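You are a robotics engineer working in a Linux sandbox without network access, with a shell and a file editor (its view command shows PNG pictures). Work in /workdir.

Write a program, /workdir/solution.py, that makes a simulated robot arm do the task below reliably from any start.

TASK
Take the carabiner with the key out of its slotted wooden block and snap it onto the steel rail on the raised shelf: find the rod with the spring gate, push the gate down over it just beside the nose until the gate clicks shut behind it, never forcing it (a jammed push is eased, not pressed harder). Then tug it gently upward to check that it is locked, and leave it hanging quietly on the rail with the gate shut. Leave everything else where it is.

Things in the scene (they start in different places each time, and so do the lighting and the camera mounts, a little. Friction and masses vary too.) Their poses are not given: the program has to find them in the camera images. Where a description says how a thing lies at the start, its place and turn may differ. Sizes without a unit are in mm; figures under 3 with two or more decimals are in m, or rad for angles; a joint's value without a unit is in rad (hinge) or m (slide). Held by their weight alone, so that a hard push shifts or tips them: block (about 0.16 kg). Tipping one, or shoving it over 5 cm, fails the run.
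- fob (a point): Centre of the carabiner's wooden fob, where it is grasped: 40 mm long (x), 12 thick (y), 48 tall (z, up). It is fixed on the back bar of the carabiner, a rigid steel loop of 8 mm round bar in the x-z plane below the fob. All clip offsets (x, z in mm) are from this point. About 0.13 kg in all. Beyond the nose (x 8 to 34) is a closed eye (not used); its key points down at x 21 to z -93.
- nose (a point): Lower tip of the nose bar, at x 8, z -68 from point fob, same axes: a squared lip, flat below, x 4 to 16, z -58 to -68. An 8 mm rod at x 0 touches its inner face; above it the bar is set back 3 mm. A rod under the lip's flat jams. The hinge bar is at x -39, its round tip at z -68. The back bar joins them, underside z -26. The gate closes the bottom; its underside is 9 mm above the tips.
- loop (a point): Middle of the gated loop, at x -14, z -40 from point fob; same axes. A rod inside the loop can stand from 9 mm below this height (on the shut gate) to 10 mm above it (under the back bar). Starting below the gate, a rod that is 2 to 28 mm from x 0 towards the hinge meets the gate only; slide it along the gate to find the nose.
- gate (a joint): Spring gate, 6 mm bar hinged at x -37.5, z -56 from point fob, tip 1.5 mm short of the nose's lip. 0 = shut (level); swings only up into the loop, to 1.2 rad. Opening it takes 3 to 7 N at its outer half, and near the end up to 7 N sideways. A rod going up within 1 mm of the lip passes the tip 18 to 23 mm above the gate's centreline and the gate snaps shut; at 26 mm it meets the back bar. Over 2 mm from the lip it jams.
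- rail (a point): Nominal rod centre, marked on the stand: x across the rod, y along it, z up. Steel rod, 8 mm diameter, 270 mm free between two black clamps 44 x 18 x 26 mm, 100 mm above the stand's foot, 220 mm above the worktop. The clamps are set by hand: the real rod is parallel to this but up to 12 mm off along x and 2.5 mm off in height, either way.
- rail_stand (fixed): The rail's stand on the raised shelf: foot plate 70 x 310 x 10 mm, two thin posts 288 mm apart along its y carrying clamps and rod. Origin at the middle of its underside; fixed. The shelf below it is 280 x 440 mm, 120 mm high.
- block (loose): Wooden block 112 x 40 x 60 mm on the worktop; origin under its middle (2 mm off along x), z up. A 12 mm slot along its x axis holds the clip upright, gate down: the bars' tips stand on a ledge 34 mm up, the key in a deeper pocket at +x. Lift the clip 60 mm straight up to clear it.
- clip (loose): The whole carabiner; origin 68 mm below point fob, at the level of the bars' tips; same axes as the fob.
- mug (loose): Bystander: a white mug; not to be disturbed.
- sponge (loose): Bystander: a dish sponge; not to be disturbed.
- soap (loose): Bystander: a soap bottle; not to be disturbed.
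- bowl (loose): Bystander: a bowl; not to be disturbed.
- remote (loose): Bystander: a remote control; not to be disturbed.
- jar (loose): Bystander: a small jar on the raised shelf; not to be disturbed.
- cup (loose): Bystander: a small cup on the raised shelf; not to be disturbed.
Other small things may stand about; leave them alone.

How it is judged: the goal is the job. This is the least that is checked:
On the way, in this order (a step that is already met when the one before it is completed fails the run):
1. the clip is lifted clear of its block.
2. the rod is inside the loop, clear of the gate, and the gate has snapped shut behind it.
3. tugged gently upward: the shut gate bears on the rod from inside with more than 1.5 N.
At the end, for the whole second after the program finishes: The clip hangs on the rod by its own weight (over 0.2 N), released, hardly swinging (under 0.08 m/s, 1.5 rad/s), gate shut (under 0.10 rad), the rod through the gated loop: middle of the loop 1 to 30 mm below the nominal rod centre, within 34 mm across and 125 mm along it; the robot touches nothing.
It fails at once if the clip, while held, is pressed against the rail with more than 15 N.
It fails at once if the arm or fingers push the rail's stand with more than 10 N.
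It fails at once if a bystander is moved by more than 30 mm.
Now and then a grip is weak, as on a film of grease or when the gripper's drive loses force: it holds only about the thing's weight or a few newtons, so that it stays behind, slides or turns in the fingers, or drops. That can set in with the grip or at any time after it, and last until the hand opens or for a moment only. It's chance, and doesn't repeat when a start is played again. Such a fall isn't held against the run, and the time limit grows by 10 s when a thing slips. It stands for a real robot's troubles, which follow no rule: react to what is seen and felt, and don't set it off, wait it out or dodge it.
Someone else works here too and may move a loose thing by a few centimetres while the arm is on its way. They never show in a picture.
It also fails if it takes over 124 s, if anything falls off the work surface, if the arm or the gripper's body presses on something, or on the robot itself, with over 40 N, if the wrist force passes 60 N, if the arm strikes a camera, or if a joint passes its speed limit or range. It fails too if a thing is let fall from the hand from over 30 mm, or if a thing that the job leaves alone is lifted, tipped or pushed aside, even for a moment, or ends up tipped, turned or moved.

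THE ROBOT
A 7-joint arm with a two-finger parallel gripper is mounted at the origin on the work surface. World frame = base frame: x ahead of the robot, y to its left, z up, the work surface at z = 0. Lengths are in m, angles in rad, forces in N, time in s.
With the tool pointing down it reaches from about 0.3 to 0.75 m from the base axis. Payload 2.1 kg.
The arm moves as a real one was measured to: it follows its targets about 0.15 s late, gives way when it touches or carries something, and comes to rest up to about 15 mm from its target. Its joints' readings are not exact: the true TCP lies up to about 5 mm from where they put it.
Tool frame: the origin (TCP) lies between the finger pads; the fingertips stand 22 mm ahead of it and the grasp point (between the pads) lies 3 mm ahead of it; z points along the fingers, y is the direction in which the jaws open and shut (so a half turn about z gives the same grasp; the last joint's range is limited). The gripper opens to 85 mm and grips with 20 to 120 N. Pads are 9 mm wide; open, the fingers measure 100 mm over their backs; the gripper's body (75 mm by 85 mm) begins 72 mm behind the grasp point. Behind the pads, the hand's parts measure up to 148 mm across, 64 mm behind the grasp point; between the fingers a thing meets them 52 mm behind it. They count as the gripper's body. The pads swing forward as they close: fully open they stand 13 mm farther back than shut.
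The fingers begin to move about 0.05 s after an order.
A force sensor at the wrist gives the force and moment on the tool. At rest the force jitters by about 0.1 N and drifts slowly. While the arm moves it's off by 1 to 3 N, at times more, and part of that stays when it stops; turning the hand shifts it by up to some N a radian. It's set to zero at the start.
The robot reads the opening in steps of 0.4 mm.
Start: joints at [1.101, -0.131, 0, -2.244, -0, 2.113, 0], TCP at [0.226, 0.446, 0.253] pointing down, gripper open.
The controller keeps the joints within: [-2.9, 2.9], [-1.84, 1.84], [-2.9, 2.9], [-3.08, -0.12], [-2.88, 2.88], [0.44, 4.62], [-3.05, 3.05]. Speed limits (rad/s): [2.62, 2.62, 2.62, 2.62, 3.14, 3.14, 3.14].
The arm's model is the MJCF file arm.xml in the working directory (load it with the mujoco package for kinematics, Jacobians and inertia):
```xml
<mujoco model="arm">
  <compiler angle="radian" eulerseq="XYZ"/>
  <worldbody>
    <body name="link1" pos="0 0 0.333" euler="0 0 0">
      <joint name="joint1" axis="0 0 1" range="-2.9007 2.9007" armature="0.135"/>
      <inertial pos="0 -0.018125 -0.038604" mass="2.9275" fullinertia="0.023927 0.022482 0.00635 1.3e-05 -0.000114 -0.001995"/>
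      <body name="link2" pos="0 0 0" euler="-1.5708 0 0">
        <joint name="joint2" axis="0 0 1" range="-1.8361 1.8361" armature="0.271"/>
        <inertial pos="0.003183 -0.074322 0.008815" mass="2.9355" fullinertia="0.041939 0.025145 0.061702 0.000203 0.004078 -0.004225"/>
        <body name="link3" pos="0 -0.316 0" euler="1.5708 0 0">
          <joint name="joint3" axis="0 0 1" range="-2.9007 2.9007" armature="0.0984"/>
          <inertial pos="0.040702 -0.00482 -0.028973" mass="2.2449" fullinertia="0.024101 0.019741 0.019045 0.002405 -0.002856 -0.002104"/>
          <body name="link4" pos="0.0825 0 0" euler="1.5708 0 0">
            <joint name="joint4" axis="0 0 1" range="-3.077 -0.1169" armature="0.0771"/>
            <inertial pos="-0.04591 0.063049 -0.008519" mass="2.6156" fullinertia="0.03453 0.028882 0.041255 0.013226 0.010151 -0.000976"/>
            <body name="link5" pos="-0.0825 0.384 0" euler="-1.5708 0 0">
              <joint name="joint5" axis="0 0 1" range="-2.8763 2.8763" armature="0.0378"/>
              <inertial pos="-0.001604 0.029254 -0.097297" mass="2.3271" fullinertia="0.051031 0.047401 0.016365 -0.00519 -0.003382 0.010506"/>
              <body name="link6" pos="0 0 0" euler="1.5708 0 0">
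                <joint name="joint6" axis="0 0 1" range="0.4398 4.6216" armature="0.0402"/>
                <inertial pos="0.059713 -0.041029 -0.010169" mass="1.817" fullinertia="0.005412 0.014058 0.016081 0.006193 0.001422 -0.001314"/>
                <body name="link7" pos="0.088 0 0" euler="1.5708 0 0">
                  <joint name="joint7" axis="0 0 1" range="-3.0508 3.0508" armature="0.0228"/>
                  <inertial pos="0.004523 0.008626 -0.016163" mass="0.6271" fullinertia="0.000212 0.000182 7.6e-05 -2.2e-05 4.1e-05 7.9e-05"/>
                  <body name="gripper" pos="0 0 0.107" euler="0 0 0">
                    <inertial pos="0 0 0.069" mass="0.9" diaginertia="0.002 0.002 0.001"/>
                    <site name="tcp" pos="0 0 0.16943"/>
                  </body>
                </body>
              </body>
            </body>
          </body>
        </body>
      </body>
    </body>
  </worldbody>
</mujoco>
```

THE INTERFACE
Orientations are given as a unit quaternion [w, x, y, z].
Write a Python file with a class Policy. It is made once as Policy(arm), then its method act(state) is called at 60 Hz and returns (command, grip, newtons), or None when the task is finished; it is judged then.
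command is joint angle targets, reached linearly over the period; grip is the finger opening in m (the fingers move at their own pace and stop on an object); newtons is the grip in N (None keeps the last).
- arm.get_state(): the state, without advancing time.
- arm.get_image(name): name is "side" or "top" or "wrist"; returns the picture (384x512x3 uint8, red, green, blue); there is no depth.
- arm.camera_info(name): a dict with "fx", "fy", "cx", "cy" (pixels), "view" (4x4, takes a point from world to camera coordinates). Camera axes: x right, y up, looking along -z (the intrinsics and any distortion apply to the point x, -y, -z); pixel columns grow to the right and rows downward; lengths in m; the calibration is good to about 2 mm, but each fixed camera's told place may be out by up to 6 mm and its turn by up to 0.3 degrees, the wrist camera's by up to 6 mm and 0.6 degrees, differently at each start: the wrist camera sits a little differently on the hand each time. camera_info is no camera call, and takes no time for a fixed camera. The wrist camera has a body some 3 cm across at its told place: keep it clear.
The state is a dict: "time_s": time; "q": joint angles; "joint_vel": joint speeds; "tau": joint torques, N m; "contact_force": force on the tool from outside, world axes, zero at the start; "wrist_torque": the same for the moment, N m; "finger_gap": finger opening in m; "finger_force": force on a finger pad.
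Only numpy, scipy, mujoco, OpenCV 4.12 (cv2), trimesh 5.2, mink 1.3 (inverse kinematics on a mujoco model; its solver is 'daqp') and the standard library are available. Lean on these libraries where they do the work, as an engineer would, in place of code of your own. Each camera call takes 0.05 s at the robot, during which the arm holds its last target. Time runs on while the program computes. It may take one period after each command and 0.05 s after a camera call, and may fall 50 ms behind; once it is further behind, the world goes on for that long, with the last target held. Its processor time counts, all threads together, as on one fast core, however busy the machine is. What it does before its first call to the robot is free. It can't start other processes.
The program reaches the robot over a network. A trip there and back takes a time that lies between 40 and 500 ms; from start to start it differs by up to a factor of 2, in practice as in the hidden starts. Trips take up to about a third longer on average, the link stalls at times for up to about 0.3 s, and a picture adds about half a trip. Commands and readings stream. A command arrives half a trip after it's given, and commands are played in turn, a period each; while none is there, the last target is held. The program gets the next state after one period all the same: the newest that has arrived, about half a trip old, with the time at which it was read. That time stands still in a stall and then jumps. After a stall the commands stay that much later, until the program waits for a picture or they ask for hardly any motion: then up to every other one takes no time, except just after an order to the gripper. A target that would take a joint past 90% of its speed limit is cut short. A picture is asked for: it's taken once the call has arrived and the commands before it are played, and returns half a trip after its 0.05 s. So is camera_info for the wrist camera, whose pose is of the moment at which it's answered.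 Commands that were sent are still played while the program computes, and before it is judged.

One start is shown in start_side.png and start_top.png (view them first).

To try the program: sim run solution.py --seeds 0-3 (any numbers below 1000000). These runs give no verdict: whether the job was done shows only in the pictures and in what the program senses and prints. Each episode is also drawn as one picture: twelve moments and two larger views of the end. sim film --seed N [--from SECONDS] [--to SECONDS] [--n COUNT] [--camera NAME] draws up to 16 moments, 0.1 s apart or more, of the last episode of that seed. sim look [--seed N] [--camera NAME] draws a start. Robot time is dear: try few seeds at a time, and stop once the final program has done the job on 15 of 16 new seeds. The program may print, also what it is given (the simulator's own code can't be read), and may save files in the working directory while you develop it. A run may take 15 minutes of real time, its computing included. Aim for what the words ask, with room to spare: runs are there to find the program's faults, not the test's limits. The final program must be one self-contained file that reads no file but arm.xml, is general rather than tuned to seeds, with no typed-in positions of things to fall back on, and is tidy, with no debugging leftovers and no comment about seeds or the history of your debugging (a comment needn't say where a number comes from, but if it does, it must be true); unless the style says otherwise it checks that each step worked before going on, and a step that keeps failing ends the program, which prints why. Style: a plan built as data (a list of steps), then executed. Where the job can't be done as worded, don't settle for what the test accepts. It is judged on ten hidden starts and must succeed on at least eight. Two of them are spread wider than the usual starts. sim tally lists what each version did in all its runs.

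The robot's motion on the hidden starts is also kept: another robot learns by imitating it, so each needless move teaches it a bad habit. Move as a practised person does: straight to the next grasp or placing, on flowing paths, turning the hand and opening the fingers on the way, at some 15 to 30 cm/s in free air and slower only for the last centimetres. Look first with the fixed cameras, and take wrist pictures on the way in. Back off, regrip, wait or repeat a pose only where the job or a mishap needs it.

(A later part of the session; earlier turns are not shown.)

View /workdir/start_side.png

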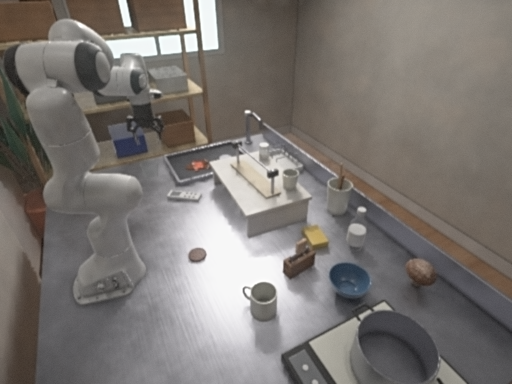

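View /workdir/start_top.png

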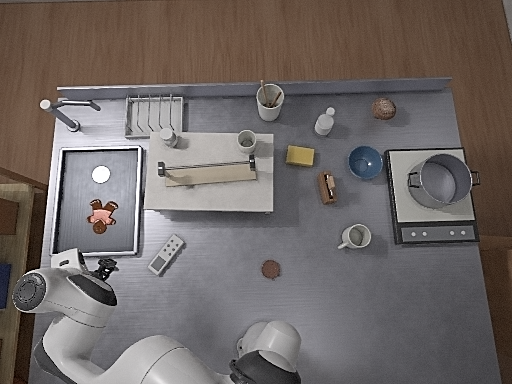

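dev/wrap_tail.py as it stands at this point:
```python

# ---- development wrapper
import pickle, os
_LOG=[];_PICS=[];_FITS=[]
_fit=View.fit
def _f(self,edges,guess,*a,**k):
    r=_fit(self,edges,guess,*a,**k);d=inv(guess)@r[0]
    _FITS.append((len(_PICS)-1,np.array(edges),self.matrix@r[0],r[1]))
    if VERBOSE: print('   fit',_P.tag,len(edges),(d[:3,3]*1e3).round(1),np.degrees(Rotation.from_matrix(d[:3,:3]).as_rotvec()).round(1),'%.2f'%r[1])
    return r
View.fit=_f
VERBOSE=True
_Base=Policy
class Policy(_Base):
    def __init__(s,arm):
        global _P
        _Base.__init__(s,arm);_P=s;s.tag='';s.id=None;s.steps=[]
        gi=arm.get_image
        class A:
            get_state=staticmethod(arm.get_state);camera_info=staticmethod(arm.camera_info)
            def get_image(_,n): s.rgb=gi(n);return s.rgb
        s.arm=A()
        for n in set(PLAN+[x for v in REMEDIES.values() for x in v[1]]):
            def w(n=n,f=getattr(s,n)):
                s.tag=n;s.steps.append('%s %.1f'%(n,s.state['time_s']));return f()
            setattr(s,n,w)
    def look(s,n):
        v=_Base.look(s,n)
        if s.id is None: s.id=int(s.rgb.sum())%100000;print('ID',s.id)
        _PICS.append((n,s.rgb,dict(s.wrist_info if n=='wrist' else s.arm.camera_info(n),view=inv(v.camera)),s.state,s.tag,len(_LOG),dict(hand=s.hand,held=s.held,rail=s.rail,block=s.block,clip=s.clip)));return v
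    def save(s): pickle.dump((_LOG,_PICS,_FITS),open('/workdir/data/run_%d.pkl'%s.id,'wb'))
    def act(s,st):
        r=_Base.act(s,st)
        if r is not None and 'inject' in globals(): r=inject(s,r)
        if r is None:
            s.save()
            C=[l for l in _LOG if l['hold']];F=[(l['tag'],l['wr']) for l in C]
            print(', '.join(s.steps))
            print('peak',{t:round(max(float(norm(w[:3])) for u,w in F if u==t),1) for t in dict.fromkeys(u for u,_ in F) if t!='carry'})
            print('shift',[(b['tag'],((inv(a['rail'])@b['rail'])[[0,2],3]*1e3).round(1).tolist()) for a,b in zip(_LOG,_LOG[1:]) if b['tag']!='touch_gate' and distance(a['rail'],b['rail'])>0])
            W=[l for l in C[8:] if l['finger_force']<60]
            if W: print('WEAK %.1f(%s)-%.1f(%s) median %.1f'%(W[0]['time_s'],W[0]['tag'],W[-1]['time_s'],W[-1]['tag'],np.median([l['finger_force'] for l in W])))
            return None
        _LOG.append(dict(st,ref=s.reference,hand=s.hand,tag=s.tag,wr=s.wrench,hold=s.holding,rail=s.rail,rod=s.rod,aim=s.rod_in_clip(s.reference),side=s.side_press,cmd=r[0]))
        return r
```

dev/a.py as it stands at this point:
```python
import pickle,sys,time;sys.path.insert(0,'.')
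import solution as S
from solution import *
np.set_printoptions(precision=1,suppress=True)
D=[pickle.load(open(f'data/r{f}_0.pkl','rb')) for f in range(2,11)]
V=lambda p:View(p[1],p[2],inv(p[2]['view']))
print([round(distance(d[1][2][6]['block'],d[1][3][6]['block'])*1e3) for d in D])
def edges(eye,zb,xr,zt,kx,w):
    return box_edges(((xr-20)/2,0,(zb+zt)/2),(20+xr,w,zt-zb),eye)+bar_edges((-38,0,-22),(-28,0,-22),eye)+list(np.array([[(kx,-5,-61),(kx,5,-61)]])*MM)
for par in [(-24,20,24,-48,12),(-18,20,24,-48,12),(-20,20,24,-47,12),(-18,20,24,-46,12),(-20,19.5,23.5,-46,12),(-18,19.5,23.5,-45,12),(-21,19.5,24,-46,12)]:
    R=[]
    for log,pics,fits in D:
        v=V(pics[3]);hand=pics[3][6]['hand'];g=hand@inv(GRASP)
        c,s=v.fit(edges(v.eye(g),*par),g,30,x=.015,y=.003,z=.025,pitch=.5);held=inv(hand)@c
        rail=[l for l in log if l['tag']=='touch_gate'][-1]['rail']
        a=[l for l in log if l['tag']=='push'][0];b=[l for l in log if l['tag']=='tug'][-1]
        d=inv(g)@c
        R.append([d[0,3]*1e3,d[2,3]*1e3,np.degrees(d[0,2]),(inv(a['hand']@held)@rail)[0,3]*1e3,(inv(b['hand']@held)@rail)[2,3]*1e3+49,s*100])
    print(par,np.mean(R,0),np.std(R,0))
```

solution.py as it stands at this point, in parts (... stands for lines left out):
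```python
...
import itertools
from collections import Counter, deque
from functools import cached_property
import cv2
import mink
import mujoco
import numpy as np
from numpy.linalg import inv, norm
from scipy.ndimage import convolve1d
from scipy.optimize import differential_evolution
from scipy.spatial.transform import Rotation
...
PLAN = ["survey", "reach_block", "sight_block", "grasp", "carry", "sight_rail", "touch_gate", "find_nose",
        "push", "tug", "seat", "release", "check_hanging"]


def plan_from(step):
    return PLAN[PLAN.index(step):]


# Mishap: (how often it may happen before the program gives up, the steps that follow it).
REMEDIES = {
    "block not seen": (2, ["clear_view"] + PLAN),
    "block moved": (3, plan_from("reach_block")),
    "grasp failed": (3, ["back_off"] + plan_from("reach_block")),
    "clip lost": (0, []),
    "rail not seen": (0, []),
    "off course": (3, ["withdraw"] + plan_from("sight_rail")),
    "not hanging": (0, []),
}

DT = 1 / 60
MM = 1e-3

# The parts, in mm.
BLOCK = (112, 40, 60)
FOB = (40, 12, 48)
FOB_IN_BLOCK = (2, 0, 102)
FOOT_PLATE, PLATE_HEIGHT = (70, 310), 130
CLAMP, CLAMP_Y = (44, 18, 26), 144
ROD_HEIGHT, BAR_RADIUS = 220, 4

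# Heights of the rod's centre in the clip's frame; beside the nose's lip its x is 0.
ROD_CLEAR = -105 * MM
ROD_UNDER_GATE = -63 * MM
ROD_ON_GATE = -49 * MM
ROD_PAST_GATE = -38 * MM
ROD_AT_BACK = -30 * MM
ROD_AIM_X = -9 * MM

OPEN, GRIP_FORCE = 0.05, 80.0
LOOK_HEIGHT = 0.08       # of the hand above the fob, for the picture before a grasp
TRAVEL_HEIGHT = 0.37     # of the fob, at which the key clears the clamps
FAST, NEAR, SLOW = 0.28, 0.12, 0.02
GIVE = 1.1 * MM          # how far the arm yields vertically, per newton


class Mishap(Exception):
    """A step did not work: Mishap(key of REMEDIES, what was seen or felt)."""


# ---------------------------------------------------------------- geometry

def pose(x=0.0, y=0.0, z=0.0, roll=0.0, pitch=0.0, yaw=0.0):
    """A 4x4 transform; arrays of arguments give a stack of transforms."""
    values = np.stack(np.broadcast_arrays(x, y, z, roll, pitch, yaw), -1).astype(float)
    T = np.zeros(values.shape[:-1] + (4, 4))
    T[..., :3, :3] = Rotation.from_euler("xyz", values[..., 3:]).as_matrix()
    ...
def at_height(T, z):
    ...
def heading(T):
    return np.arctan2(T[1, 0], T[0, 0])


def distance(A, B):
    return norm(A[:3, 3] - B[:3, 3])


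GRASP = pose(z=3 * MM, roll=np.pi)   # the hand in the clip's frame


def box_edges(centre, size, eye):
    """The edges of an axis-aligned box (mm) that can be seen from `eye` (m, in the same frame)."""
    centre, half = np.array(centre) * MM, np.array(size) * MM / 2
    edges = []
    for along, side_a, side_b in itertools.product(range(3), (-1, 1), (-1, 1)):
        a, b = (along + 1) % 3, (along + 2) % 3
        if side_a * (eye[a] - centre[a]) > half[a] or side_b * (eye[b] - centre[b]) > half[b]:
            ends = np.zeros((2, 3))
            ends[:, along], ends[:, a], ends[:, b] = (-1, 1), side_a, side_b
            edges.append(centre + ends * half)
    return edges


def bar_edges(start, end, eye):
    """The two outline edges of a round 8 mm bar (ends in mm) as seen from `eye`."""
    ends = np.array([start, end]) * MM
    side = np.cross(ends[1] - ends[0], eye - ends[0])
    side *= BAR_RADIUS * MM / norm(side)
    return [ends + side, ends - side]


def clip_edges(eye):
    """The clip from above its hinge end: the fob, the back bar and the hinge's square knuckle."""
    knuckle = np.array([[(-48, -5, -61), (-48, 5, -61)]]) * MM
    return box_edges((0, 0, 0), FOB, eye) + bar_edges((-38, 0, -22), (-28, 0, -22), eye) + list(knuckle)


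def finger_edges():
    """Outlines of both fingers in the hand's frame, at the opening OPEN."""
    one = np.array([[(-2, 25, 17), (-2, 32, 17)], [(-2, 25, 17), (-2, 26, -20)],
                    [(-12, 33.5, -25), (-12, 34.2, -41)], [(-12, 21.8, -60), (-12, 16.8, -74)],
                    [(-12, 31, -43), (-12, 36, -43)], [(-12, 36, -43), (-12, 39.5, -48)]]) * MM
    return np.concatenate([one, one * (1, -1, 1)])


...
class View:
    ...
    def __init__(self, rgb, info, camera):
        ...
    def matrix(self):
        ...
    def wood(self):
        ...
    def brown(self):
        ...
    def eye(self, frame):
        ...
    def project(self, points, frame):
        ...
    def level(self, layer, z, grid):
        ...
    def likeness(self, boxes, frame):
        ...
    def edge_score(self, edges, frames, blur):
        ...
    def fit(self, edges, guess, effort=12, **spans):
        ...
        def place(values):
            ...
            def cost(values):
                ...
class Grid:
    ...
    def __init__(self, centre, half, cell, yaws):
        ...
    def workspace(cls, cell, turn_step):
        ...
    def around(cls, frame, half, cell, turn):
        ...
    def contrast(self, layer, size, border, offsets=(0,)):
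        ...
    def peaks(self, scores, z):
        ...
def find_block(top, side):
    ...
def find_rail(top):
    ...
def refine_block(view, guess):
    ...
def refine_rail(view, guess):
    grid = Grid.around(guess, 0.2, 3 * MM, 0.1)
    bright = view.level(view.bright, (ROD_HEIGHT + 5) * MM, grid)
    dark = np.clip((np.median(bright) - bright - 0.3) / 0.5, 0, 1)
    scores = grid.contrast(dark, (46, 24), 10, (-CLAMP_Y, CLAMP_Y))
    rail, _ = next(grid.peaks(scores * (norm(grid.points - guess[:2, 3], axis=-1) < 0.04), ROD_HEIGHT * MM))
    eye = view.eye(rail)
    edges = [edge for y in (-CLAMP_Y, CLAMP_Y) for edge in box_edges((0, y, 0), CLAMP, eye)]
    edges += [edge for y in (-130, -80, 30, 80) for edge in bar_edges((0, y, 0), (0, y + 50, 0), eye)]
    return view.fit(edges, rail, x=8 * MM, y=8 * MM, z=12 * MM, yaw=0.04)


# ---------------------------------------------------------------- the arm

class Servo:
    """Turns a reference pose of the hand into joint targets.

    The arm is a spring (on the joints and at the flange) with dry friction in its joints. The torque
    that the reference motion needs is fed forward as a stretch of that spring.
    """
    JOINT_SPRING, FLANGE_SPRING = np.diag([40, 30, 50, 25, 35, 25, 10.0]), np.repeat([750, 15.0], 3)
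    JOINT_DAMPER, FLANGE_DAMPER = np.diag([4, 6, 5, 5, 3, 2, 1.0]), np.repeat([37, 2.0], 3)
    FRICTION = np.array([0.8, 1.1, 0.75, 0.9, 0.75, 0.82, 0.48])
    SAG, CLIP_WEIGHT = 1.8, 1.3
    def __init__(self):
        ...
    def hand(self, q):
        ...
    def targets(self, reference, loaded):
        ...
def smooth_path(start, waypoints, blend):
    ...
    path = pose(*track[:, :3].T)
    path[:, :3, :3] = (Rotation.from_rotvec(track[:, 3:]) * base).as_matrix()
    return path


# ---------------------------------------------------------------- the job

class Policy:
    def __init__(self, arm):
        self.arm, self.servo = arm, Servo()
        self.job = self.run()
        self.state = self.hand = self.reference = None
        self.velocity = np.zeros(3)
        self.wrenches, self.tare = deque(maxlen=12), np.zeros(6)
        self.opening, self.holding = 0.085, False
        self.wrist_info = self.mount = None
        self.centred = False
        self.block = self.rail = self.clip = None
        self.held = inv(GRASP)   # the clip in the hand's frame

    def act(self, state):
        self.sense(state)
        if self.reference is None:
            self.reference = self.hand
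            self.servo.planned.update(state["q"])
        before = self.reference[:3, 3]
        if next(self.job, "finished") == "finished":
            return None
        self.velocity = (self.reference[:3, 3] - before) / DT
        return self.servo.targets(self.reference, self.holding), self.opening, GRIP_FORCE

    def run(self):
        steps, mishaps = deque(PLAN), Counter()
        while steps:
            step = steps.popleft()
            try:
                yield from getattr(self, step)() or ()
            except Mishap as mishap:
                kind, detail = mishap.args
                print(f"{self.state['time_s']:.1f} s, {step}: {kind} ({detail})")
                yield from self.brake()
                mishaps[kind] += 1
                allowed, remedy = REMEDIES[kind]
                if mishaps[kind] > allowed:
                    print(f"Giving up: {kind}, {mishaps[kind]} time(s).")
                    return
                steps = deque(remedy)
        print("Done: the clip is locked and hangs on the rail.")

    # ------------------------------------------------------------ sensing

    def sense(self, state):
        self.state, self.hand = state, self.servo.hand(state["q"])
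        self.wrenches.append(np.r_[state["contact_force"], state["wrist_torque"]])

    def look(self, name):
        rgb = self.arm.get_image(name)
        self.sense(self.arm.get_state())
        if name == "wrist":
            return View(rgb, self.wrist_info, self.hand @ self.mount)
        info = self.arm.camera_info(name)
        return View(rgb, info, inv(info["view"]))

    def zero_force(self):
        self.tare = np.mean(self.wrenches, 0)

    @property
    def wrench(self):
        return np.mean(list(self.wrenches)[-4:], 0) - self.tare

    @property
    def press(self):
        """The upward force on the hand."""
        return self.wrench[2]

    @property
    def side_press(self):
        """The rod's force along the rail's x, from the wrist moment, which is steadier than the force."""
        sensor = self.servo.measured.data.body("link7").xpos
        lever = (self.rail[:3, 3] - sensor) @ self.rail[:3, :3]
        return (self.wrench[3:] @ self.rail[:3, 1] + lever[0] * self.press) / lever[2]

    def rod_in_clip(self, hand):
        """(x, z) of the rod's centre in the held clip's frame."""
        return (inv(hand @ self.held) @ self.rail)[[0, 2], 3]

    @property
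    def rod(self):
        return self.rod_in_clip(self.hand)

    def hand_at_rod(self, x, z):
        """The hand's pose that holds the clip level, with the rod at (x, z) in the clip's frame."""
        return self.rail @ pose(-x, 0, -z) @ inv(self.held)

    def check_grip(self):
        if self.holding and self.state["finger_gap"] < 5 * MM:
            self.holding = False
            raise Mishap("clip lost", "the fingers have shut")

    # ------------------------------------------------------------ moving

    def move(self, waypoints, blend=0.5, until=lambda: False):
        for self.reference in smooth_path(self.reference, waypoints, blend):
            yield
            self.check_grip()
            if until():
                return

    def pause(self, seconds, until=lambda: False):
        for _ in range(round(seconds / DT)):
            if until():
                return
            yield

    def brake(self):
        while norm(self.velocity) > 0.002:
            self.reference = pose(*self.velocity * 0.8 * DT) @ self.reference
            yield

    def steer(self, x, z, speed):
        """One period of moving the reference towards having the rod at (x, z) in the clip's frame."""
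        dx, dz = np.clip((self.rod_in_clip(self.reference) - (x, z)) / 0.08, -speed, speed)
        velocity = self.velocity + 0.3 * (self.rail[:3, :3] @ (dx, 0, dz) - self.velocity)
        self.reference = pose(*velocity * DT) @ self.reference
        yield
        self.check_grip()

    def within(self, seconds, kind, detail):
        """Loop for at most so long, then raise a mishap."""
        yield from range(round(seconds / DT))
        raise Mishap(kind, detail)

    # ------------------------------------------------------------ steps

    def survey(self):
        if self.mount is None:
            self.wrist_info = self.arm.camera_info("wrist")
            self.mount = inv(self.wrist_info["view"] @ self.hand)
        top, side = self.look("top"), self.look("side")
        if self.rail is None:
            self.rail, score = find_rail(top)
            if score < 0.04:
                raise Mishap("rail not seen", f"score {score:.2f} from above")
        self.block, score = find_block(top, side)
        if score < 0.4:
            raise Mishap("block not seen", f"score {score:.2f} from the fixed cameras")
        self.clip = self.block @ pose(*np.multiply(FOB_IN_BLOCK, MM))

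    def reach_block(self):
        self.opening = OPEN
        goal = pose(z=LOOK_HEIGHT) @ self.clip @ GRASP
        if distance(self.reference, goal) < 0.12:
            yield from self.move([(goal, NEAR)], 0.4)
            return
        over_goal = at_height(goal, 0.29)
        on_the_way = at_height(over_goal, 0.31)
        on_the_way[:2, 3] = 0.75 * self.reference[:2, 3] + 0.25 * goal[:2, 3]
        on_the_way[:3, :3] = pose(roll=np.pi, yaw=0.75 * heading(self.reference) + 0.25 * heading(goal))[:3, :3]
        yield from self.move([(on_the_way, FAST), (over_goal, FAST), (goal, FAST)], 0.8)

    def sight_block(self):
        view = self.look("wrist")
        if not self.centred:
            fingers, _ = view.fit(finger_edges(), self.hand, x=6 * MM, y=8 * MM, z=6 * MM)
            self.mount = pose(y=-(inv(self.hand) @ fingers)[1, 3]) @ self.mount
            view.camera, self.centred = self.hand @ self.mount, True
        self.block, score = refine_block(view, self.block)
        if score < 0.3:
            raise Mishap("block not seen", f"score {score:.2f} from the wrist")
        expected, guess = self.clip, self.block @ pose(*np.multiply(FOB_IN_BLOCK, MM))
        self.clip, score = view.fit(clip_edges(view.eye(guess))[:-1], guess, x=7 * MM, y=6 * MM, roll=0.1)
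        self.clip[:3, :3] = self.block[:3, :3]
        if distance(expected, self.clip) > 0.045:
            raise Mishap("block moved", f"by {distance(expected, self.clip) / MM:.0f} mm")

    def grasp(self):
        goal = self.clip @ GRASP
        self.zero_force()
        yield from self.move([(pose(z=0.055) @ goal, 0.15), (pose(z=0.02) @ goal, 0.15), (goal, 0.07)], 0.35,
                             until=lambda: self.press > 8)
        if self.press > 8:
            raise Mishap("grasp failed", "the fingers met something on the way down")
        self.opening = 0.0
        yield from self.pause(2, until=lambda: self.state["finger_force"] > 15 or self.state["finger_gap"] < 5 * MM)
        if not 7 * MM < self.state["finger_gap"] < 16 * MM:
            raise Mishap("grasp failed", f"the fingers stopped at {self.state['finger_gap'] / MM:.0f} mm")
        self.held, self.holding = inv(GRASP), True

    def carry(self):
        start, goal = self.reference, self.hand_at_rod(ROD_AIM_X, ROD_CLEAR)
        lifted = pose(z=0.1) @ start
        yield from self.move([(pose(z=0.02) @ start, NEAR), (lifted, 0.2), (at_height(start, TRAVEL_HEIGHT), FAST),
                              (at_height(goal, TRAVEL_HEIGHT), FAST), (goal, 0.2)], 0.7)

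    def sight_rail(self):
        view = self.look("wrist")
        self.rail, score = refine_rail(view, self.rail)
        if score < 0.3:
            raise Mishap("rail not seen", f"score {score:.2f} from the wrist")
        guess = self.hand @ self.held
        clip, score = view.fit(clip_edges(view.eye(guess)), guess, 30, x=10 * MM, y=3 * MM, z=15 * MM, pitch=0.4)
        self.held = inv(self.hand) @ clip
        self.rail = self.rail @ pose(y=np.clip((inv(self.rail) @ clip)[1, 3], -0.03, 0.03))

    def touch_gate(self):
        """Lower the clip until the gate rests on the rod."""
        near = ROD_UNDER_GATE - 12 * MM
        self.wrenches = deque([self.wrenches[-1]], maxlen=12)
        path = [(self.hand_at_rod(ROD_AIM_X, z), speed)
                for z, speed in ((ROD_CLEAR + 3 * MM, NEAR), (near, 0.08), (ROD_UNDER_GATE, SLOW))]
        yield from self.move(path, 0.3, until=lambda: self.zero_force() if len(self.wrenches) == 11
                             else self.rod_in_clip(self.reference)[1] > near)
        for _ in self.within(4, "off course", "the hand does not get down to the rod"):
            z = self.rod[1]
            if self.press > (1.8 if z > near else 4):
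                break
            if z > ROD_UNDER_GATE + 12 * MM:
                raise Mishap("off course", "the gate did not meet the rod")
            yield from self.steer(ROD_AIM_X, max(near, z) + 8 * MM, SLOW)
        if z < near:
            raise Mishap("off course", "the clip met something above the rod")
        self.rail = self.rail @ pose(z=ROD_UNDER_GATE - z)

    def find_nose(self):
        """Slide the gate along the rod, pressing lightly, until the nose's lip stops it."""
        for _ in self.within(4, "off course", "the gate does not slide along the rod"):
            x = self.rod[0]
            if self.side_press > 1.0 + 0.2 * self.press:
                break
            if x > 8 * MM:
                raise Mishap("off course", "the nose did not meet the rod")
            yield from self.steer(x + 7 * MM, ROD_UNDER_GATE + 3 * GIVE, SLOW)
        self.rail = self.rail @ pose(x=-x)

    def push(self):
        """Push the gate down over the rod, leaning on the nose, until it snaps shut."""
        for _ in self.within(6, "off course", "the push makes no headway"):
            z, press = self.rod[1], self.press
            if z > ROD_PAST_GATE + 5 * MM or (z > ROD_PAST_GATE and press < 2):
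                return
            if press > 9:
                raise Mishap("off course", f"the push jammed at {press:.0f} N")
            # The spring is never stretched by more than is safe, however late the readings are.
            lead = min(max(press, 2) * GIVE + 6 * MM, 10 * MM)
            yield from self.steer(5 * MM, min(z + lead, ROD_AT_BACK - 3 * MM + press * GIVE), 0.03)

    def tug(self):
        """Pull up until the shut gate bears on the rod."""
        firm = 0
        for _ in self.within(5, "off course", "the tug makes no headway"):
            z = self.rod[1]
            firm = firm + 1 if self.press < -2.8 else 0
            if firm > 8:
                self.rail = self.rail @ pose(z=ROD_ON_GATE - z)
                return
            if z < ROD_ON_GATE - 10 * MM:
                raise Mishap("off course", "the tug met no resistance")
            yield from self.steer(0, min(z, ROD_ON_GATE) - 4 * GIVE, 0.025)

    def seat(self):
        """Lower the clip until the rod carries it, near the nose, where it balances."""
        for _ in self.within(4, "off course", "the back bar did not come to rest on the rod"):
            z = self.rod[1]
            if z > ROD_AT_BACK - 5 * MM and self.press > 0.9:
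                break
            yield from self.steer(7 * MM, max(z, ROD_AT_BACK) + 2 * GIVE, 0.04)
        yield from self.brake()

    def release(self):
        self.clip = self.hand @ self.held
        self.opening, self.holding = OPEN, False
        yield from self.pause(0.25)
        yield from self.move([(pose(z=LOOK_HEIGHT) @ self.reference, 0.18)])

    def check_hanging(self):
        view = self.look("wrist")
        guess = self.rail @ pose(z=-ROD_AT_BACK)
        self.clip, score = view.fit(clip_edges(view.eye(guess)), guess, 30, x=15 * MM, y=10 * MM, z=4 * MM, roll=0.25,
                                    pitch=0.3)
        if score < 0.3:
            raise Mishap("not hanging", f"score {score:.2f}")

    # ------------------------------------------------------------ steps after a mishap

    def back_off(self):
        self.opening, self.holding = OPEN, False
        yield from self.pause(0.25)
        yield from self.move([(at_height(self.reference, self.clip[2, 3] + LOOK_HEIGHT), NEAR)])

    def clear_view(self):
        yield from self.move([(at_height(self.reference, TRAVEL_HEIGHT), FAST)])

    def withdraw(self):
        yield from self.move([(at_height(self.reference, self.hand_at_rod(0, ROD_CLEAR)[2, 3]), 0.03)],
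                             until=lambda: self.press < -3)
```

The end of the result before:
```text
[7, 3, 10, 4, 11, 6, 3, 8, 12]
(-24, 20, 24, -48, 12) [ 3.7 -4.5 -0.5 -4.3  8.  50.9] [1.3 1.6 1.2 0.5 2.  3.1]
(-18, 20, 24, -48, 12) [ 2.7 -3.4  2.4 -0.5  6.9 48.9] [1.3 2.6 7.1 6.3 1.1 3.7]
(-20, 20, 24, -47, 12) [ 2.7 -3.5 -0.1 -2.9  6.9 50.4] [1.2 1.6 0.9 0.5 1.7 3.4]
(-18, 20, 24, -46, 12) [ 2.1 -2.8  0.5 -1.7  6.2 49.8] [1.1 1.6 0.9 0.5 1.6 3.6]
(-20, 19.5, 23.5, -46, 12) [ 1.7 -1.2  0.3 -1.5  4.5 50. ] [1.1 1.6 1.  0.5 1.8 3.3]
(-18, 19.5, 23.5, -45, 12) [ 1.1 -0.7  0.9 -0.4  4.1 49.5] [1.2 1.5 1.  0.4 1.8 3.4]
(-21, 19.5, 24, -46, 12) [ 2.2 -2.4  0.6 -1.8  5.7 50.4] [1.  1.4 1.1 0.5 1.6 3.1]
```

```bash
cd /workdir; python - <<'E'
s=open('solution.py').read()
def rep(a,b):
    global s
    assert a in s,a
    s=s.replace(a,b)
a=s.index('# Mishap: (how');b=s.index('DT = 1 / 60')
s=s[:a]+'''REGRIP_IN_BLOCK = ["carry_back", "sight_slot", "put_back", "release"] + plan_from("sight_block")
REGRIP_ON_RAIL = ["seat", "release", "check_hanging"]

# Mishap: (how often it may happen before the program gives up, the steps that follow it).
REMEDIES = {
    "block not seen": (1, ["clear_view"] + PLAN),
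    "block moved": (3, plan_from("reach_block")),
    "grasp failed": (3, ["release"] + plan_from("sight_block")),
    "clip left behind": (3, plan_from("reach_block")),
    "missed the gate": (4, ["rise"] + plan_from("sight_rail")),
    "not locked": (4, ["draw_back", "inspect", "rise"] + plan_from("sight_rail")),
    "poor grip": (3, REGRIP_IN_BLOCK),
    "missed the slot": (3, REGRIP_IN_BLOCK),
    "slipped on the rail": (3, REGRIP_ON_RAIL),
    "let go on the rail": (2, ["release", "check_hanging"]),
    "lock not tested": (3, ["grasp_on_rail"] + plan_from("tug")),
    "rail not seen": (0, []),
    "clip dropped": (0, []),
    "stuck": (0, []),
}

'''+s[b:]
rep('GRASP = pose(z=3 * MM, roll=np.pi)','GRASP = pose(z=6 * MM, roll=np.pi)')
rep('LOOK_HEIGHT = 0.08 ','LOOK_HEIGHT = 0.077 ')
rep('FOB_IN_BLOCK = (2, 0, 102)\n','FOB_IN_BLOCK = (2, 0, 102)\n')
rep('CLAMP, CLAMP_Y = (44, 18, 26), 144','CLAMP, CLAMP_Y, CLAMP_Z = (44, 18, 26), 144, 3.5')
rep('box_edges((0, y, 0), CLAMP, eye)','box_edges((0, y, CLAMP_Z), CLAMP, eye)')
a=s.index('def clip_edges');b=s.index('def finger_edges')
s=s[:a]+'''def fob_edges(eye):
    """The fob, less its rounded corners and what the back bar hides, and the back bar beside it."""
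    return box_edges((-0.25, 0, 1.75), (39.5, 12, 43.5), eye) + bar_edges((-38, 0, -22), (-24, 0, -22), eye)


def clip_edges(eye):
    """The same and the square knuckle of the hinge, which shows once the clip is out of its slot."""
    knuckle = np.array([(-37, -5.5, -61), (-45.5, -5.5, -61), (-45.5, 5.5, -61), (-37, 5.5, -61)]) * MM
    return fob_edges(eye) + [knuckle[k:k + 2] for k in range(3)]


'''+s[b:]
rep('''# ---------------------------------------------------------------- the arm
''','''def refine_held_clip(view, guess):
    """The clip between the pads: where it should be, unless a slid or turned pose fits clearly better."""
    edges = clip_edges(view.eye(guess))
    kept = view.fit(edges, guess, x=5 * MM, y=3 * MM, z=4 * MM, pitch=0.05)
    slipped = view.fit(edges, guess, 50, x=18 * MM, y=3 * MM, z=28 * MM, pitch=0.5)
    return slipped if slipped[1] > kept[1] + 0.02 else kept


# ---------------------------------------------------------------- the arm
''')
a=s.index('class Policy:')
s=s[:a]+'''class Policy:
    def __init__(self, arm):
        self.arm, self.servo = arm, Servo()
        self.job = self.run()
        self.state = self.hand = self.reference = None
        self.velocity = np.zeros(3)
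        self.wrenches, self.tare = deque(maxlen=4), np.zeros(6)
        self.pad_forces = deque(maxlen=8)
        self.wrist_info = self.mount = None
        self.centred = False
        self.block = self.rail = self.clip = None
        self.site = None         # the rod, or the clip's place in the slot, as last corrected by touch
        self.held = inv(GRASP)   # the clip in the hand's frame
        self.opening, self.holding = 0.085, False
        self.tries = 0           # at the rail, with the present grip
        self.pushed = self.tested = False
        self.mishaps = Counter()

    def act(self, state):
        self.sense(state)
        if self.reference is None:
            self.reference = self.hand
            self.servo.planned.update(state["q"])
        before = self.reference[:3, 3]
        if next(self.job, "finished") == "finished":
            return None
        self.velocity = (self.reference[:3, 3] - before) / DT
        return self.servo.targets(self.reference, self.holding), self.opening, GRIP_FORCE

    def run(self):
        steps = deque(PLAN)
        while steps:
            step = steps.popleft()
            try:
                yield from getattr(self, step)() or ()
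            except Mishap as mishap:
                kind, detail = mishap.args
                print(f"{self.state['time_s']:.1f} s, {step}: {kind} ({detail})")
                yield from self.brake()
                self.mishaps[kind] += 1
                allowed, remedy = REMEDIES[kind]
                if self.mishaps[kind] > allowed:
                    print(f"Giving up: {kind}, {self.mishaps[kind]} time(s).")
                    return
                steps = deque(remedy)
        print("Done: the clip is locked and hangs on the rail.")

    # ------------------------------------------------------------ sensing

    def sense(self, state):
        self.state, self.hand = state, self.servo.hand(state["q"])
        self.wrenches.append(np.r_[state["contact_force"], state["wrist_torque"]])
        self.pad_forces.append(state["finger_force"])

    def look(self, name):
        rgb = self.arm.get_image(name)
        self.sense(self.arm.get_state())
        if name == "wrist":
            return View(rgb, self.wrist_info, self.hand @ self.mount)
        info = self.arm.camera_info(name)
        return View(rgb, info, inv(info["view"]))

    def see_held_clip(self, view):
        clip, score = refine_held_clip(view, self.hand @ self.held)
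        if score < SEEN:
            raise Mishap("stuck", f"the clip is not to be seen between the fingers, score {score:.2f}")
        self.held = inv(self.hand) @ clip
        return clip

    def zero_force(self):
        """Take the latest reading as no contact; the arm is at rest after a picture."""
        self.sense(self.arm.get_state())
        self.tare = self.wrenches[-1]
        self.wrenches.extend([self.tare] * self.wrenches.maxlen)

    @property
    def wrench(self):
        return np.mean(self.wrenches, 0) - self.tare

    @property
    def press(self):
        """The upward force on the hand."""
        return self.wrench[2]

    @property
    def side_press(self):
        """The rod's force along the rail's x, from the wrist moment, which is steadier than the force."""
        sensor = self.servo.measured.data.body("link7").xpos
        lever = (self.site[:3, 3] - sensor) @ self.site[:3, :3]
        return (self.wrench[3:] @ self.site[:3, 1] + lever[0] * self.press) / lever[2]

    @property
    def grip_weak(self):
        return max(self.pad_forces) < GRIP_FORCE / 2

    def site_in_clip(self, hand):
        return (inv(hand @ self.held) @ self.site)[[0, 2], 3]

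    @property
    def felt(self):
        """(x, z) of the site in the held clip's frame, by the joint readings."""
        return self.site_in_clip(self.hand)

    @property
    def aimed(self):
        """The same by the reference pose."""
        return self.site_in_clip(self.reference)

    def hand_at(self, x, z):
        """The hand's pose that holds the clip level, with the site at (x, z) in the clip's frame."""
        return self.site @ pose(-x, 0, -z) @ inv(self.held)

    def check_grip(self):
        if not self.holding or self.state["finger_gap"] > 5 * MM:
            return
        self.holding = False
        if self.pushed:
            raise Mishap("let go on the rail", "the fingers have shut")
        if norm(self.hand[:2, 3] - self.block[:2, 3]) < 0.1:
            raise Mishap("clip left behind", "the fingers have shut")
        raise Mishap("clip dropped", "the fingers have shut; a clip that lies flat is not picked up")

    # ------------------------------------------------------------ moving

    def move(self, waypoints, blend=0.5, until=lambda: False):
        for self.reference in smooth_path(self.reference, waypoints, blend):
            yield
            self.check_grip()
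            if until():
                return

    def pause(self, seconds, until=lambda: False):
        for _ in range(round(seconds / DT)):
            if until():
                return
            yield

    def brake(self):
        while norm(self.velocity) > 0.002:
            self.reference = pose(*self.velocity * 0.8 * DT) @ self.reference
            yield

    def steer(self, x, z, speed):
        """One period of moving the reference towards having the site at (x, z) in the clip's frame.

        Callers aim only a few mm beyond what is felt. That limits the stretch of the arm's spring,
        and so the force, however late the readings come.
        """
        dx, dz = np.clip((self.aimed - (x, z)) / 0.08, -speed, speed)
        velocity = self.velocity + 0.3 * (self.site[:3, :3] @ (dx, 0, dz) - self.velocity)
        self.reference = pose(*velocity * DT) @ self.reference
        yield
        self.check_grip()

    def descend(self, x, start, near):
        """Line up at height `start`, come down to `near` and leave the hand creeping on."""
        path = [(self.hand_at(x, start), NEAR), (self.hand_at(x, near), 0.08), (self.hand_at(x, near + 0.01), SLOW)]
        yield from self.move(path, 0.3, until=lambda: self.aimed[1] > near or self.press > 5)

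    # ------------------------------------------------------------ the steps of the plan

    def survey(self):
        if self.mount is None:
            self.wrist_info = self.arm.camera_info("wrist")
            self.mount = inv(self.wrist_info["view"] @ self.hand)
        top, side = self.look("top"), self.look("side")
        if self.rail is None:
            self.rail, score = find_rail(top)
            if score < 0.04:
                raise Mishap("rail not seen", f"score {score:.2f} from above")
        self.block, score = find_block(top, side)
        if score < SEEN:
            raise Mishap("block not seen", f"score {score:.2f} from the fixed cameras")

    def reach_block(self):
        """Over the shelf to above the fob, turning the hand and setting the fingers on the way."""
        self.opening = OPEN
        start, goal = self.reference, pose(z=LOOK_HEIGHT) @ self.block @ IN_SLOT @ GRASP
        waypoints = [goal]
        if norm(start[:2, 3] - goal[:2, 3]) > 0.12:
            x, y = 0.75 * start[:2, 3] + 0.25 * goal[:2, 3]
            risen = pose(x, y, 0.31, roll=np.pi, yaw=0.75 * heading(start) + 0.25 * heading(goal))
            waypoints = [risen, at_height(goal, 0.29), goal]
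        yield from self.move([(waypoint, FAST) for waypoint in waypoints], 0.7)

    def sight_block(self):
        view = self.look("wrist")
        if not self.centred:
            fingers, _ = view.fit(finger_edges(), self.hand, x=6 * MM, y=8 * MM, z=6 * MM)
            self.mount = pose(y=-(inv(self.hand) @ fingers)[1, 3]) @ self.mount
            view.camera, self.centred = self.hand @ self.mount, True
        expected = self.block
        self.block, score = refine_block(view, expected)
        if score < SEEN:
            raise Mishap("block not seen", f"score {score:.2f} from the wrist")
        if distance(expected, self.block) > 0.04:
            raise Mishap("block moved", f"by {distance(expected, self.block) / MM:.0f} mm")
        guess = self.block @ IN_SLOT
        self.clip, score = view.fit(fob_edges(view.eye(guess)), guess, 20, x=7 * MM, y=7 * MM, roll=0.12)
        if score < SEEN:
            raise Mishap("clip dropped", f"it does not stand in its block, score {score:.2f}")
        self.clip[:3, :3] = self.block[:3, :3]

    def grasp(self):
        goal = self.clip @ GRASP
        self.zero_force()
        yield from self.move([(pose(z=0.052) @ goal, 0.15), (pose(z=0.02) @ goal, 0.15), (goal, 0.07)], 0.35,
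                             until=lambda: self.press > 6)
        if self.press > 6:
            raise Mishap("let go on the rail" if self.pushed else "grasp failed", "the fingers met something")
        self.opening = 0.0
        yield from self.pause(2, until=lambda: self.state["finger_force"] > 10 or self.state["finger_gap"] < 5 * MM)
        if not 7 * MM < self.state["finger_gap"] < 16 * MM:
            raise Mishap("let go on the rail" if self.pushed else "grasp failed",
                         f"the fingers stopped at {self.state['finger_gap'] / MM:.0f} mm")
        self.held, self.holding, self.tries = inv(GRASP), True, 0

    def carry(self):
        """Straight up out of the slot and over the clamps, to just above the rod."""
        self.site = self.rail
        start, goal = self.reference, self.hand_at(ROD_AIM_X, ROD_CLEAR)
        yield from self.move([(pose(z=0.02) @ start, NEAR), (pose(z=0.1) @ start, 0.2),
                              (at_height(start, TRAVEL_HEIGHT), FAST), (at_height(goal, TRAVEL_HEIGHT), FAST),
                              (goal, 0.2)], 0.7)

    def sight_rail(self):
        """Find the rod and the clip in one picture, so that the camera's errors cancel."""
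        view = self.look("wrist")
        self.rail, score = refine_rail(view, self.rail)
        if score < SEEN:
            raise Mishap("rail not seen", f"score {score:.2f} from the wrist")
        clip = self.see_held_clip(view)
        self.site = self.rail @ pose(y=np.clip((inv(self.rail) @ clip)[1, 3], -0.03, 0.03))
        slip = GRASP @ self.held
        if not -0.02 < slip[2, 3] < 0.007 or abs(slip[0, 2]) > 0.4:
            raise Mishap("poor grip", f"slid by {slip[2, 3] / MM:.0f} mm and turned by {slip[0, 2]:.2f} rad")
        if self.tries >= (1 if self.grip_weak else 2):
            raise Mishap("poor grip", f"{self.tries} failed tries, {self.state['finger_force']:.0f} N on the pads")
        self.tries += 1

    def touch_gate(self):
        """Lower the clip until the gate rests on the rod."""
        near = ROD_UNDER_GATE - 11 * MM
        self.zero_force()
        yield from self.descend(ROD_AIM_X, ROD_CLEAR + 3 * MM, near)
        for _ in periods(4, "missed the gate", "the hand does not get down to the rod"):
            z = self.felt[1]
            if self.press > (1.8 if z > near else 4):
                break
            if z > ROD_UNDER_GATE + 10 * MM:
                raise Mishap("missed the gate", "nothing felt where the rod should be")
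            yield from self.steer(ROD_AIM_X, max(near, z) + 8 * MM, SLOW)
        if z < near:
            raise Mishap("missed the gate", "the clip met something too soon")
        self.site = self.site @ pose(z=ROD_UNDER_GATE - z)

    def find_nose(self):
        """Slide the gate along the rod, pressing lightly, until the nose's lip stops it."""
        for _ in periods(4, "missed the gate", "the gate does not slide along the rod"):
            x = self.felt[0]
            if x > ROD_AIM_X and self.side_press > 1.0 + 0.2 * self.press:
                break
            if x > 6 * MM:
                raise Mishap("missed the gate", "the nose was not felt where it should be")
            yield from self.steer(x + 8 * MM, ROD_UNDER_GATE + 2.5 * GIVE, SLOW)
        self.site = self.site @ pose(x=-x)

    def push(self):
        """Push the gate down over the rod, leaning on the nose, until it clicks shut and the force falls."""
        self.pushed = True
        for _ in periods(6, "not locked", "no click"):
            z, press = self.felt[1], self.press
            if z > ROD_PAST_GATE and press < 2:
                return
            if press > 8:
                raise Mishap("not locked", f"the push jammed at {press:.0f} N")
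            lead = min(max(press, 2) * GIVE + 6 * MM, 10 * MM)
            yield from self.steer(6 * MM, min(z + lead, ROD_AT_BACK - 3 * MM + press * GIVE), 0.03)

    def tug(self):
        """Pull up until the shut gate bears on the rod."""
        firm = 0
        for _ in periods(5, "not locked", "the tug makes no headway"):
            z = self.felt[1]
            firm = firm + 1 if self.press < -2.8 and z < ROD_ON_GATE + 5 * MM else 0
            if firm > 8:
                self.tested = True
                return
            if z < ROD_ON_GATE - 8 * MM:
                raise Mishap("not locked", "the tug met too little resistance")
            yield from self.steer(0, min(z, ROD_ON_GATE) - 4.5 * GIVE, 0.025)

    def seat(self):
        """Hand the weight to the rod, in the corner between nose and back bar, where the clip balances."""
        for _ in periods(4, "not locked", "the back bar did not come to rest on the rod"):
            z = self.felt[1]
            if z > ROD_AT_BACK - 5 * MM and self.press > 0.9:
                break
            if z > ROD_AT_BACK + 6 * MM:
                break
            yield from self.steer(7 * MM, max(z, ROD_AT_BACK) + 2 * GIVE, 0.04)
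        yield from self.brake()

    def release(self):
        self.opening, self.holding = OPEN, False
        clip = self.site @ HANGING if self.pushed else self.block @ IN_SLOT
        yield from self.pause(0.25)
        clear = at_height(self.reference, max(self.reference[2, 3], clip[2, 3] + 0.05))
        yield from self.move([(clear, 0.18), (pose(z=LOOK_HEIGHT) @ clip @ GRASP, 0.18)])

    def check_hanging(self):
        view = self.look("wrist")
        guess = self.site @ HANGING
        self.clip, level = view.fit(clip_edges(view.eye(guess)), guess, 20, x=8 * MM, y=10 * MM, roll=0.2, pitch=0.2)
        if level < SEEN + 0.05:
            guess = self.site @ ROLLED_OVER
            _, score = view.fit(fob_edges(view.eye(guess)), guess, 30, x=10 * MM, y=15 * MM, z=10 * MM, pitch=0.4)
            if score < SEEN:
                raise Mishap("clip dropped", f"it is not to be seen on the rail, score {score:.2f}")
            if not self.tested:
                raise Mishap("stuck", "the clip hangs with its fob to one side, so its lock cannot be tested")
            yield from self.pause(1.5)
        elif not self.tested:
            raise Mishap("lock not tested", "the clip hangs on the rail")

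    # ------------------------------------------------------------ the steps after a mishap

    def clear_view(self):
        """Swing the arm round to the side, out of the top camera's way."""
        if abs(self.reference[1, 3]) < 0.4:
            risen = at_height(self.reference, TRAVEL_HEIGHT)
            yield from self.move([(risen, FAST), (pose(yaw=np.sign(risen[1, 3]) * 0.7) @ risen, FAST)], 0.7)

    def draw_back(self):
        """Ease off, up to where the gate is clear of the rod, or until it holds."""
        for _ in periods(6, "stuck", "the clip does not come back up"):
            z = self.felt[1]
            if z < ROD_UNDER_GATE - 4 * MM or self.press < -2.8:
                break
            yield from self.steer(-2 * MM, z - 6 * MM, 0.03)
        yield from self.brake()

    def inspect(self):
        """See on which side of the gate the rod is."""
        self.site = self.rail @ pose(y=(inv(self.rail) @ self.site)[1, 3])
        self.see_held_clip(self.look("wrist"))
        if self.felt[1] > (ROD_ON_GATE + ROD_UNDER_GATE) / 2:
            raise Mishap("slipped on the rail", "the rod is inside the loop")
        self.pushed = False

    def rise(self):
        yield from self.move([(at_height(self.reference, self.hand_at(0, ROD_CLEAR)[2, 3]), 0.08)], 0.3)

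    def carry_back(self):
        self.site = self.block @ IN_SLOT
        start, goal = self.reference, self.hand_at(0, SLOT_CLEAR)
        if norm(start[:2, 3] - goal[:2, 3]) > 0.05:
            waypoints = [at_height(start, TRAVEL_HEIGHT + 0.01), at_height(goal, TRAVEL_HEIGHT + 0.01), goal]
        else:
            waypoints = [at_height(start, goal[2, 3]), goal]
        yield from self.move([(waypoint, 0.2) for waypoint in waypoints], 0.7)

    def sight_slot(self):
        view = self.look("wrist")
        block, score = refine_block(view, self.block)
        if score < SEEN:
            raise Mishap("stuck", f"the block is not to be seen under the clip, score {score:.2f}")
        self.block = block
        self.site = block @ pose(x=(1, 4, -2, 1)[self.mishaps["missed the slot"]] * MM) @ IN_SLOT
        self.see_held_clip(view)

    def put_back(self):
        """Lower the clip into its slot until it stands on the ledge."""
        self.zero_force()
        yield from self.descend(0, SLOT_CLEAR + 3 * MM, SLOT_CLEAR + 10 * MM)
        for _ in periods(8, "missed the slot", "the clip does not go down"):
            z = self.felt[1]
            if self.press > 2.5 or z > 5 * MM:
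                break
            yield from self.steer(0, z + 9 * MM, 0.03)
        yield from self.brake()
        self.see_held_clip(self.look("wrist"))
        if self.felt[1] < -15 * MM:
            raise Mishap("missed the slot", f"the clip stands {-self.felt[1] / MM:.0f} mm too high")

    def grasp_on_rail(self):
        self.clip[:3, :3] = self.site[:3, :3]
        self.site = self.clip @ inv(HANGING)
        yield from self.grasp()
        self.tare[2] -= Servo.CLIP_WEIGHT
'''
rep('''def box_edges(''','''IN_SLOT = pose(*np.multiply(FOB_IN_BLOCK, MM))               # the clip in the block's frame
HANGING = pose(-3 * MM, 0, -ROD_AT_BACK)                      # the clip in the rod's frame, hanging level
ROLLED_OVER = pose(pitch=1.3) @ pose(31 * MM, 0, -ROD_AT_BACK)   # and hanging by its hinge corner


def box_edges(''')
rep("roll=np.pi)   # the hand in the clip's frame\n\n\n","roll=np.pi)   # the hand in the clip's frame\n")
rep('''ROD_AIM_X = -9 * MM
''','''ROD_AIM_X = -9 * MM
SLOT_CLEAR = -72 * MM    # height of the clip's place in the slot, in the clip's frame, with the key above the block
''')
rep('''per newton
''','''per newton
SEEN = 0.38              # least score of a model that counts as found in a picture
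''')
rep('''# ---------------------------------------------------------------- geometry''','''def periods(seconds, kind, detail):
    """Count control periods for a step's loop; running out of them is a mishap."""
    yield from range(round(seconds / DT))
    raise Mishap(kind, detail)


# ---------------------------------------------------------------- geometry''')
open('solution.py','w').write(s)
s=open('dev/wrap_tail.py').read()
rep("rail=s.rail,rod=s.rod,aim=s.rod_in_clip(s.reference),side=s.side_press","rail=s.site if s.site is not None else s.rail,rod=s.felt if s.site is not None else np.zeros(2),aim=s.aimed if s.site is not None else np.zeros(2),side=s.side_press if s.site is not None else 0")
rep("b['tag']!='touch_gate'","b['tag'] in('find_nose','push')")
open('dev/wrap_tail.py','w').write(s)
E
cat > dev/inj.py <<'E'

# fault injection for tests: scenario chosen from a queue file
import json
_q=json.load(open('/workdir/dev/queue.json'))
_st={'n':0,'t':None,'done':False,'sc':None}
def inject(s,r):
    if _st['sc'] is None:
        k=min(_q,key=lambda k:norm(np.array(_q[k]['at'])-s.block[:2,3]));_st['sc']=_q[k];print('INJECT',_q[k])
    sc=_st['sc']
    if _st['done']: return r
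    if _st['t'] is None and s.tag==sc['tag']:
        _st['n']+=1
        if _st['n']>sc['after']*60: _st['t']=0
    if _st['t'] is not None:
        _st['t']+=1
        if _st['t']>sc['dur']*60 or s.opening>0.02: _st['done']=True;return r
        return r[0],sc['gap'],20.
    return r
E
cat > dev/q.py <<'E'
import sys,json,pickle;sys.path.insert(0,'.')
from solution import *
Q={}
for a in sys.argv[1:]:
    seed,tag,after,dur,gap=a.split(':');d=pickle.load(open(f'data/s{seed}.pkl','rb'));V=lambda n:View(d[n],d[n+'_i'],inv(d[n+'_i']['view']))
    Q[seed]=dict(at=find_block(V('top'),V('side'))[0][:2,3].round(3).tolist(),tag=tag,after=float(after),dur=float(dur),gap=float(gap)*1e-3)
json.dump(Q,open('dev/queue.json','w'))
E
cat > dev/a.py <<'E'
import pickle,sys,time;sys.path.insert(0,'.')
from solution import *
np.set_printoptions(precision=2,suppress=True)
V=lambda p:View(p[1],p[2],inv(p[2]['view']))
for f in range(2,11):
    log,pics,fits=pickle.load(open(f'data/r{f}_0.pkl','rb'))
    v=V(pics[3]);hand=pics[3][6]['hand'];g=hand@inv(pose(z=.003,roll=np.pi));t=time.process_time()
    c,s=refine_held_clip(v,g);t=time.process_time()-t;d=inv(g)@c
    v=V(pics[2]);guess=pics[3][6]['block']@IN_SLOT;_,s2=v.fit(fob_edges(v.eye(guess)), guess, 20, x=7 * MM, y=7 * MM, roll=0.12)
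    v=V(pics[4]);site=pics[4][6]['rail'];guess=site@HANGING;_,s3=v.fit(clip_edges(v.eye(guess)), guess, 20, x=8 * MM, y=10 * MM, roll=0.2, pitch=0.2)
    guess=site@ROLLED_OVER;_,s4=v.fit(fob_edges(v.eye(guess)), guess, 30, x=10 * MM, y=15 * MM, z=10 * MM, pitch=0.4)
    site=site@pose(y=.06);guess=site@HANGING;_,s5=v.fit(clip_edges(v.eye(guess)), guess, 20, x=8 * MM, y=10 * MM, roll=0.2, pitch=0.2)
    guess=site@ROLLED_OVER;_,s6=v.fit(fob_edges(v.eye(guess)), guess, 30, x=10 * MM, y=15 * MM, z=10 * MM, pitch=0.4)
    print(f,d[:3,3]*1e3,np.array([np.degrees(d[0,2]),s,t]),np.array([s2,s3,s4,s5,s6]))
E
python dev/a.py
```

```text
2 [-0.76  1.54  0.08] [-0.15  0.49  0.14] [0.65 0.46 0.52 0.14 0.32]
3 [ 1.02 -1.21  0.11] [-0.33  0.5   0.11] [0.55 0.55 0.38 0.16 0.39]
4 [ 1.19  1.46 -1.14] [-0.51  0.47  0.12] [0.53 0.5  0.38 0.13 0.34]
5 [-0.2   0.37 -0.87] [0.26 0.48 0.13] [0.54 0.53 0.42 0.2  0.42]
6 [ 2.11 -0.13 -0.92] [1.09 0.5  0.09] [0.56 0.5  0.43 0.13 0.41]
7 [1.78 0.38 0.87] [-0.37  0.51  0.09] [0.53 0.55 0.43 0.19 0.42]
8 [2.04 0.3  0.31] [1.04 0.46 0.09] [0.55 0.48 0.41 0.15 0.33]
9 [1.08 0.34 0.3 ] [1.26 0.45 0.09] [0.45 0.49 0.38 0.2  0.36]
10 [ 1.61  0.74 -0.58] [-0.21  0.56  0.12] [0.56 0.58 0.42 0.2  0.41]
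```

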